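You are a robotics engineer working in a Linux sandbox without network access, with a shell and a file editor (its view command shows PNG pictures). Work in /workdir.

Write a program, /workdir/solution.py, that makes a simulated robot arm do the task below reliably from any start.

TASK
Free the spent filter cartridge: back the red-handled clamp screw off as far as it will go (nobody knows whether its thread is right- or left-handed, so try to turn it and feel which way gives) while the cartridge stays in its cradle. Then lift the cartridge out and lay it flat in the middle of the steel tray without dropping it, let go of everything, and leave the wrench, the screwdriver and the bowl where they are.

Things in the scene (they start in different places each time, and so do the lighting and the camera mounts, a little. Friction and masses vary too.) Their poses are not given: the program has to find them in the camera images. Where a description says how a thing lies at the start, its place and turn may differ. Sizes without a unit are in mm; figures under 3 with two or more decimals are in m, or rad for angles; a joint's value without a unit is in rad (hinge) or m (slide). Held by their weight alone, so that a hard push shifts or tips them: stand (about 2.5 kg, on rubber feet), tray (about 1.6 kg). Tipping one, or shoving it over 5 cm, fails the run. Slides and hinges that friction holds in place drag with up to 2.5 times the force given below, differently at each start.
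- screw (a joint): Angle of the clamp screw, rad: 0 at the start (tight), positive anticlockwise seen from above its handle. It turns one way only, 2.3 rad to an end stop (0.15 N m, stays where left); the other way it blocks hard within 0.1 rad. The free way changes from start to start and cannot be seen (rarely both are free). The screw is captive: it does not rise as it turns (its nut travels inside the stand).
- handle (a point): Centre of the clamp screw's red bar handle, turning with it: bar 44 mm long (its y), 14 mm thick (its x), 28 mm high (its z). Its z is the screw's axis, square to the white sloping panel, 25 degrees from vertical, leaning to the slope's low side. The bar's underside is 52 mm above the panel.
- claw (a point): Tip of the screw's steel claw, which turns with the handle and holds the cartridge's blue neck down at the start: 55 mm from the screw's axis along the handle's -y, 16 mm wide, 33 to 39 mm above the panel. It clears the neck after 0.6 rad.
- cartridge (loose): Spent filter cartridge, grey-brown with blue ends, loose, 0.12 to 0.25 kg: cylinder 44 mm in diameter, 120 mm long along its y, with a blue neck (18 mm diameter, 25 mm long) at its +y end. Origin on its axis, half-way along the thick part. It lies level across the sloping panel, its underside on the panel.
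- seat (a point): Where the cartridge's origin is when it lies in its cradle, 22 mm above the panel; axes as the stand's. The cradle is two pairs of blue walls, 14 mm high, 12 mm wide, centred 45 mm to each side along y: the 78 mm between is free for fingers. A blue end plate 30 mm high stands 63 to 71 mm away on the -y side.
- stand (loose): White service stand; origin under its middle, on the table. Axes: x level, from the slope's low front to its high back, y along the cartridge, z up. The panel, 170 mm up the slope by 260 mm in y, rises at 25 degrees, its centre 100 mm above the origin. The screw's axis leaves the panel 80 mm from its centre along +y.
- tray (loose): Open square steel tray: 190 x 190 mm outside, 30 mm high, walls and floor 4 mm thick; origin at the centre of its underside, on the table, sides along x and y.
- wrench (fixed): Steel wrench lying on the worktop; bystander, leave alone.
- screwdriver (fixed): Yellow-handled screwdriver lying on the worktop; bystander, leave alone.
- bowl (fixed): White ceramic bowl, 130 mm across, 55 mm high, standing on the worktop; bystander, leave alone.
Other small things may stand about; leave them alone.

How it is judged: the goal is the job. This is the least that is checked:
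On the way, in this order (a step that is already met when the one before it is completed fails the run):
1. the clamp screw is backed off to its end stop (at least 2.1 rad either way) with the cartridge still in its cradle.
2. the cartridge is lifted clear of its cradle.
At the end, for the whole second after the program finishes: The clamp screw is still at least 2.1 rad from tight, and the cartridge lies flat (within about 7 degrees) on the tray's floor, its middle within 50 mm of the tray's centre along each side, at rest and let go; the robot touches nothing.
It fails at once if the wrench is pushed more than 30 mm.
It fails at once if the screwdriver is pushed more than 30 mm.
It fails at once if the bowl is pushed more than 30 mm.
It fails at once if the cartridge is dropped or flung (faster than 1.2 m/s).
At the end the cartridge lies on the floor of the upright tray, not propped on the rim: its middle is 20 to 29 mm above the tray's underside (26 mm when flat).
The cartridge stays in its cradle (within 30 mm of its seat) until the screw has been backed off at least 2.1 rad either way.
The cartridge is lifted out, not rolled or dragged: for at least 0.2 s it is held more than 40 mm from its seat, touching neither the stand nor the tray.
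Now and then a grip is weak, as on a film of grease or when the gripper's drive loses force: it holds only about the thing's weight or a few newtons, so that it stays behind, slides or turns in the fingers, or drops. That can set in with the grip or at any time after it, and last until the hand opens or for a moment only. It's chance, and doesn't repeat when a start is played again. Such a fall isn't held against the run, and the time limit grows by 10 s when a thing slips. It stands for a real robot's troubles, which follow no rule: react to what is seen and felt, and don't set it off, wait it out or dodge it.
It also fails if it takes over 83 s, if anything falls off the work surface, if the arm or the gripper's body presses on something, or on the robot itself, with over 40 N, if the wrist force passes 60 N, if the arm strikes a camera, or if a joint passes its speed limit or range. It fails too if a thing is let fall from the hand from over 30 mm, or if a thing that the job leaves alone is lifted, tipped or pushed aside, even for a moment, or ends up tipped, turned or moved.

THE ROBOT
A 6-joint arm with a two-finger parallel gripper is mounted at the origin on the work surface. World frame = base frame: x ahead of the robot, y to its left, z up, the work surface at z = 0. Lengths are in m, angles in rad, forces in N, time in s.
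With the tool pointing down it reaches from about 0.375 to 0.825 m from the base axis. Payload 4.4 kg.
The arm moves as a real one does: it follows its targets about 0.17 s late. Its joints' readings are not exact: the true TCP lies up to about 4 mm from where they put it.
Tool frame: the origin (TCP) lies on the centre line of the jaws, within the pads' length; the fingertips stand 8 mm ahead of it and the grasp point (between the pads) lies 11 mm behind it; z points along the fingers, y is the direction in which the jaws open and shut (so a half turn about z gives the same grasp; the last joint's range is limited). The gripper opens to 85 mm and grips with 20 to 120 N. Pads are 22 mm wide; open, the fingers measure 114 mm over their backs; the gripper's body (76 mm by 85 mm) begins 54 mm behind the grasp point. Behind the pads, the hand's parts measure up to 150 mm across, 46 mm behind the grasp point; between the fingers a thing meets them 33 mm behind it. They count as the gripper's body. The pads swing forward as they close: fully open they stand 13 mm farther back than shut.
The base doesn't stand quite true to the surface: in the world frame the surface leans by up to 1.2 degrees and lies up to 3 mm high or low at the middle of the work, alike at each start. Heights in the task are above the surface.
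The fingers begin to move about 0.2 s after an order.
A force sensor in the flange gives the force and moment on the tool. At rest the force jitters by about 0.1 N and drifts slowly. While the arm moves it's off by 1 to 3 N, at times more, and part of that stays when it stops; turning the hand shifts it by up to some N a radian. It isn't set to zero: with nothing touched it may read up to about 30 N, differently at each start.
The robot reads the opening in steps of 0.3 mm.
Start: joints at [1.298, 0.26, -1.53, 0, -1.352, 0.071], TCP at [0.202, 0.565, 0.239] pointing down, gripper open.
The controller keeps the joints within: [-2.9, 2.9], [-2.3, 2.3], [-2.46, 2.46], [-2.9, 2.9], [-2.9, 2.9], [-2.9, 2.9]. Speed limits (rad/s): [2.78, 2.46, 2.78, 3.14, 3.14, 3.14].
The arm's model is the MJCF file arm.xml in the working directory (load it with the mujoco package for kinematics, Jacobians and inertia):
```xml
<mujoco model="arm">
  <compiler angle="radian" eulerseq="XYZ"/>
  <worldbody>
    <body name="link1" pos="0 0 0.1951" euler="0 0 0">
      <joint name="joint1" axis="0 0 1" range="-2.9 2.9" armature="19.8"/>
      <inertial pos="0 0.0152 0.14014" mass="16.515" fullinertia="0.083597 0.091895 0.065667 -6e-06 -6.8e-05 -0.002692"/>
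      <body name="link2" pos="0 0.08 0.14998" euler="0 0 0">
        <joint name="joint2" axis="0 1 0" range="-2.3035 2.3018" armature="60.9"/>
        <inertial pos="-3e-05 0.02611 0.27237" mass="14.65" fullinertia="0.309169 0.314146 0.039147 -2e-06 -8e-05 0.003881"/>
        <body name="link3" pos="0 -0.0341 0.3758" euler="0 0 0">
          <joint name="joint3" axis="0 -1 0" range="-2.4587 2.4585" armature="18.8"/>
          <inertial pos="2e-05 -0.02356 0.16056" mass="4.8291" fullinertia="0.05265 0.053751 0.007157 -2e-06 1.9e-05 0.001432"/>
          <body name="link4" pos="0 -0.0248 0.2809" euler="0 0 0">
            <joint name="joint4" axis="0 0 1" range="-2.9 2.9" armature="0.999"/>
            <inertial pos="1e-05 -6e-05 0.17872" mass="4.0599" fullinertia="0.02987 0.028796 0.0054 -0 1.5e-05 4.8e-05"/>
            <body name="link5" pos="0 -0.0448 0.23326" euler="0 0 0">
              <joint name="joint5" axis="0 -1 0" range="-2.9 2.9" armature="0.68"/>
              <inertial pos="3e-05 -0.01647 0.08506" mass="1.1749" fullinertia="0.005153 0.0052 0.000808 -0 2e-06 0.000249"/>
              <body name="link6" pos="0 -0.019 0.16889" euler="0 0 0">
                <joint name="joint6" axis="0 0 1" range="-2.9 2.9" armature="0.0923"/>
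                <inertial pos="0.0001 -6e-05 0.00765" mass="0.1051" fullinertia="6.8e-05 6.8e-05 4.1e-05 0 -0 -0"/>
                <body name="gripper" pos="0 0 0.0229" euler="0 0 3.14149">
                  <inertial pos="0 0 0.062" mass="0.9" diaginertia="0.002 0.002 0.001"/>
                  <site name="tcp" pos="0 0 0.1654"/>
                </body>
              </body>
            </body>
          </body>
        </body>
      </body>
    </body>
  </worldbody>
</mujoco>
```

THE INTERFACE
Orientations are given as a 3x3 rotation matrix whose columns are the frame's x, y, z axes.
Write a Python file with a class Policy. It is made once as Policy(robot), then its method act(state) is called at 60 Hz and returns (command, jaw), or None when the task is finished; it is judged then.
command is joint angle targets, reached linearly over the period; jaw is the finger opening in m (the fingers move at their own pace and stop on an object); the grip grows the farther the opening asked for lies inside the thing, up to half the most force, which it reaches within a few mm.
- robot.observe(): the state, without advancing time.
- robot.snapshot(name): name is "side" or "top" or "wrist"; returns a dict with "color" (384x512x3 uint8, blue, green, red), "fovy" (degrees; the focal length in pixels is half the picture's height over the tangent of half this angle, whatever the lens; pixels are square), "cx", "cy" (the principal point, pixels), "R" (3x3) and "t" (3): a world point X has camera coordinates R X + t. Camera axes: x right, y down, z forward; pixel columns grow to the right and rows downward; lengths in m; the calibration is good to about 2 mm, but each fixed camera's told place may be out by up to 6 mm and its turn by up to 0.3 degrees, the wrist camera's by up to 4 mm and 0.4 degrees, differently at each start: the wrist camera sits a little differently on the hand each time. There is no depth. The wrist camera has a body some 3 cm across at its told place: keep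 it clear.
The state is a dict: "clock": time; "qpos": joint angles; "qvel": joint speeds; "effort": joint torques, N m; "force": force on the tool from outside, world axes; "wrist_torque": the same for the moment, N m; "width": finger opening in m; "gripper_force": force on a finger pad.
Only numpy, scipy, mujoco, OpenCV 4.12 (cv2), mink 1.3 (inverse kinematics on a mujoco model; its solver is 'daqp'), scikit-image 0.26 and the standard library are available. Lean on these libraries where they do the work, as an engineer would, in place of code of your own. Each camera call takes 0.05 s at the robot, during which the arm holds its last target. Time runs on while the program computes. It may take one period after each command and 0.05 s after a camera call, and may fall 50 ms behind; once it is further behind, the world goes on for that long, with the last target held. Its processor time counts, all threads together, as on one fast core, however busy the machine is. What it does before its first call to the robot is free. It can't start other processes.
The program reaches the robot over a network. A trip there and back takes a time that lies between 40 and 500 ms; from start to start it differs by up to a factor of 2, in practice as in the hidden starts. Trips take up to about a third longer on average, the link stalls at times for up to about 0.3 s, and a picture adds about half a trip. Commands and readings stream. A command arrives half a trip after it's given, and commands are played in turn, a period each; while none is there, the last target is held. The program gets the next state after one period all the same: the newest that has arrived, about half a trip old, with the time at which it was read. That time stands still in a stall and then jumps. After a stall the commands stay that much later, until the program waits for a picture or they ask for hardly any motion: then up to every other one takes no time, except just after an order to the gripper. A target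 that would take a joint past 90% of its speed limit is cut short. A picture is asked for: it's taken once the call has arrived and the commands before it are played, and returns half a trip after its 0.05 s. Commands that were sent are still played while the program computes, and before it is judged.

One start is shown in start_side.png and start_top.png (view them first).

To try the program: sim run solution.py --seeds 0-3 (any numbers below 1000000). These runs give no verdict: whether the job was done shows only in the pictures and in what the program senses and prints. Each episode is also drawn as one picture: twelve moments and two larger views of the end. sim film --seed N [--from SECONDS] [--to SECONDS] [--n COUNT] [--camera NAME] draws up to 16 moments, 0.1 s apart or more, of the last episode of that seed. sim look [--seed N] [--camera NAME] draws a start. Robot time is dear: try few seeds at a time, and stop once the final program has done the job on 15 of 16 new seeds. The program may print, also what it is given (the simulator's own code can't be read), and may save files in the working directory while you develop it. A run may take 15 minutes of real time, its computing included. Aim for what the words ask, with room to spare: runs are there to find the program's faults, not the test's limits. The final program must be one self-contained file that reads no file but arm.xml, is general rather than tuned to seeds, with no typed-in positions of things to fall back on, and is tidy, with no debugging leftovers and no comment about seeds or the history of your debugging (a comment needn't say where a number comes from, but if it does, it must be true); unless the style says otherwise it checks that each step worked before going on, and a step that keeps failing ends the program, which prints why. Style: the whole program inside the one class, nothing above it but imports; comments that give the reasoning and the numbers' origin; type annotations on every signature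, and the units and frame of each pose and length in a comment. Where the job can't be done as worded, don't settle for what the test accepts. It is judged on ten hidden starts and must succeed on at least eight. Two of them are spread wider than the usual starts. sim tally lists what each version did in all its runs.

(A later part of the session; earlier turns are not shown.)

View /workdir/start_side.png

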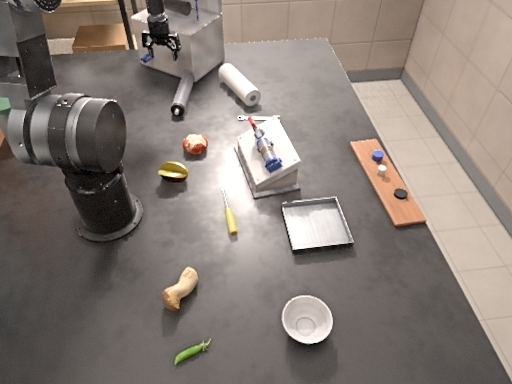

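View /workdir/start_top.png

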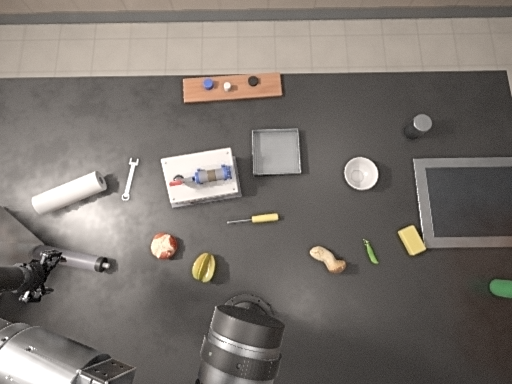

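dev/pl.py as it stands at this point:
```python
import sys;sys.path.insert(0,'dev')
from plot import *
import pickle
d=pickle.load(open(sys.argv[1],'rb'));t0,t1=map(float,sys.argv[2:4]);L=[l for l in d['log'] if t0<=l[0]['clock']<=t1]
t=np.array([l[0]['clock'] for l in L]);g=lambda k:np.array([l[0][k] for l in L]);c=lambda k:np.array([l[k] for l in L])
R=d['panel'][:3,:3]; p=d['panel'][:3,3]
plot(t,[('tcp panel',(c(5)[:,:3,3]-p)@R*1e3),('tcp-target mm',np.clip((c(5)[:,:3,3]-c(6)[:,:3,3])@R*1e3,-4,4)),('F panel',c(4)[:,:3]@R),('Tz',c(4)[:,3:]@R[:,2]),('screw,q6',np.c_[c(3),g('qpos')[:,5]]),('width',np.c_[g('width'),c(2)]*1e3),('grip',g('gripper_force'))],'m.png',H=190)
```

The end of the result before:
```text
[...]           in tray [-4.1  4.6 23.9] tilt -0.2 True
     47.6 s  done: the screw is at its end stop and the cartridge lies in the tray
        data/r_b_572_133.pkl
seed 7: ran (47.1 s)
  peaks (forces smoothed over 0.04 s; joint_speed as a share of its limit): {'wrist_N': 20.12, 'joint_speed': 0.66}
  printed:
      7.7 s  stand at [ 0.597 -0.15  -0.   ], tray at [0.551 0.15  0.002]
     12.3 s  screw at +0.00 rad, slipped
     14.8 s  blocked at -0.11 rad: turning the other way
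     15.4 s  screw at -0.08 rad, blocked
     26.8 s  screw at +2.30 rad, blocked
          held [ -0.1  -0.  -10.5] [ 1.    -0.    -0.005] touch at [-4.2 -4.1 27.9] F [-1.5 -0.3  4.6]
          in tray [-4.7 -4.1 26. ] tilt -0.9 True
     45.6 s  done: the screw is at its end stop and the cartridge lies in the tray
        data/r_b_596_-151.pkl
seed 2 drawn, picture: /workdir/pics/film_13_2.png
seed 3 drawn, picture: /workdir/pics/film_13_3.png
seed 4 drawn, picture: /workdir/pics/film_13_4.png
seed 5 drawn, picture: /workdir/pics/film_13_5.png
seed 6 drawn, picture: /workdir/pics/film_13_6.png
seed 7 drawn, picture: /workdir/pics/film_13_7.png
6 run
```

```bash
cd /workdir; python dev/pl.py data/r_b_596_-151.pkl 9 46; cat > dev/sum.py <<'E'
import sys,glob,pickle,numpy as np
for f in sorted(glob.glob(sys.argv[1])):
    d=pickle.load(open(f,'rb'));L=d['log']
    g=lambda k:np.array([l[0][k] for l in L]);c=lambda k:np.array([l[k] for l in L])
    t=g('clock');w=g('width');jaw=c(2);gf=g('gripper_force');F=c(4)
    closed=(jaw<.04)&(gf>.1); seg=np.flatnonzero(np.diff(np.r_[0,(jaw<.04).astype(int),0])).reshape(-1,2)
    s=''
    for a,b in seg:
        k=slice(a+50,b) if b>a+50 else slice(a,b)
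        s+=' | %.0f-%.0f w%.1f-%.1f g%.0f-%.0f Fend%.0f'%(t[a],t[b-1],w[k].min()*1e3,w[k].max()*1e3,gf[k].min(),gf[k].max(),np.linalg.norm(F[b-5:b+25,:3],axis=1).max())
    print(f[7:-4],'q3 %.2f'%g('qpos')[:,2].min(),'Tz %.2f'%np.abs(F[closed,3:]@d['panel'][:3,2]).max(),'shares',[round(n[3],2) for n in d['notes'] if 'handle' not in n[1]][1:],s)
E
python dev/sum.py 'data/r_b*' | sed 's/np.float64//g'
```

View /workdir/m.png

```text
b_503_79 q3 -2.42 Tz 1.50 shares [(0.92), (0.81), (0.83), (0.77), (0.92), (0.93)]  | 12-14 w13.1-13.1 g61-62 Fend14 | 18-26 w13.1-13.1 g60-63 Fend14 | 32-44 w42.2-43.4 g19-64 Fend9
b_572_133 q3 -2.19 Tz 1.10 shares [(0.85), (0.86), (0.88), (0.76), (0.95), (0.96)]  | 12-14 w12.8-12.8 g62-63 Fend20 | 18-26 w12.8-12.8 g62-71 Fend16 | 33-45 w42.5-42.5 g58-61 Fend10
b_581_165 q3 -2.20 Tz 1.01 shares [(0.95), (0.8), (0.83), (0.7), (0.96), (0.98)]  | 13-15 w13.1-13.1 g60-61 Fend9 | 16-24 w13.1-13.1 g58-66 Fend8 | 31-43 w42.5-42.8 g58-61 Fend9
b_596_-151 q3 -2.15 Tz 1.14 shares [(0.94), (0.86), (0.85), (0.73), (0.92), (0.92)]  | 11-11 w25.2-65.9 g0-0 Fend5 | 12-15 w12.8-12.8 g61-62 Fend8 | 19-26 w12.8-12.8 g60-63 Fend15 | 33-43 w42.5-42.5 g58-61 Fend12
b_631_-295 q3 -1.94 Tz 1.18 shares [(0.96), (0.8), (0.81), (0.71), (0.93), (0.9)]  | 12-19 w13.1-13.1 g58-93 Fend16 | 26-36 w42.5-42.5 g58-61 Fend10
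b_632_-202 q3 -2.01 Tz 1.18 shares [(0.96), (0.79), (0.77), (0.71), (0.96), (0.88)]  | 11-13 w12.8-12.8 g61-63 Fend8 | 17-25 w12.8-12.8 g62-66 Fend20 | 32-43 w42.5-42.5 g58-61 Fend12
```

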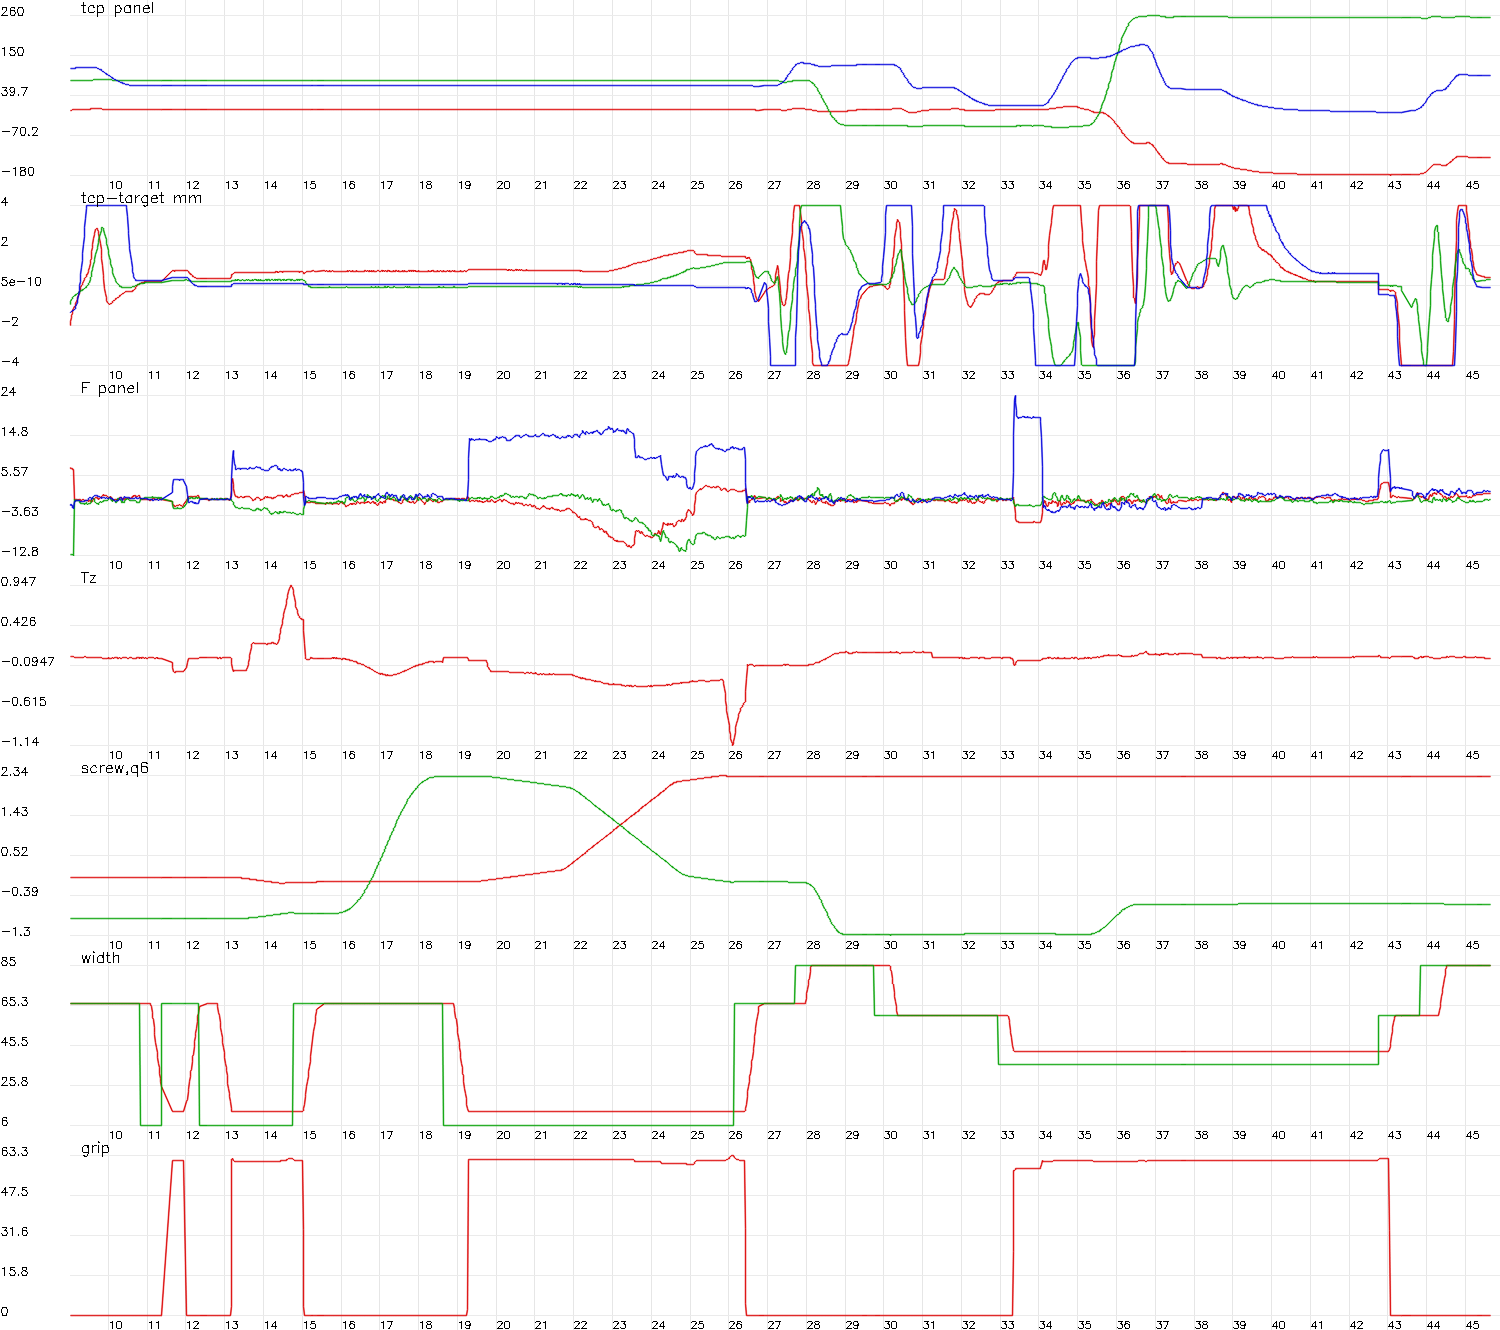

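```bash
cd /workdir; python dev/pl.py data/r_b_503_79.pkl 30 46; python -c "
import pickle,cv2,numpy as np
rows=[]
for f in ['r_b_503_79','r_b_631_-295','r_b_572_133']:
    d=pickle.load(open(f'data/{f}.pkl','rb')); S=d['shots']; rows.append(np.hstack([S[i][2]['color'] for i in (5,-4,-3,-1)]))
    for n in d['notes'][-5:-3]: print(f,((np.linalg.inv(d['panel'])@n[2])[:3,3]*1e3).round(1))
cv2.imwrite('m2.png',np.vstack(rows))"
```

View /workdir/m.png

View /workdir/m2.png

```text
r_b_503_79 [ -1.2 -45.8  21.1]
r_b_503_79 [ -1.  -45.9  20.8]
r_b_631_-295 [  3.9 -44.1  18.7]
r_b_631_-295 [  3.9 -44.2  18.4]
r_b_572_133 [ -0.9 -45.6  20. ]
r_b_572_133 [ -0.7 -45.7  19.7]
```

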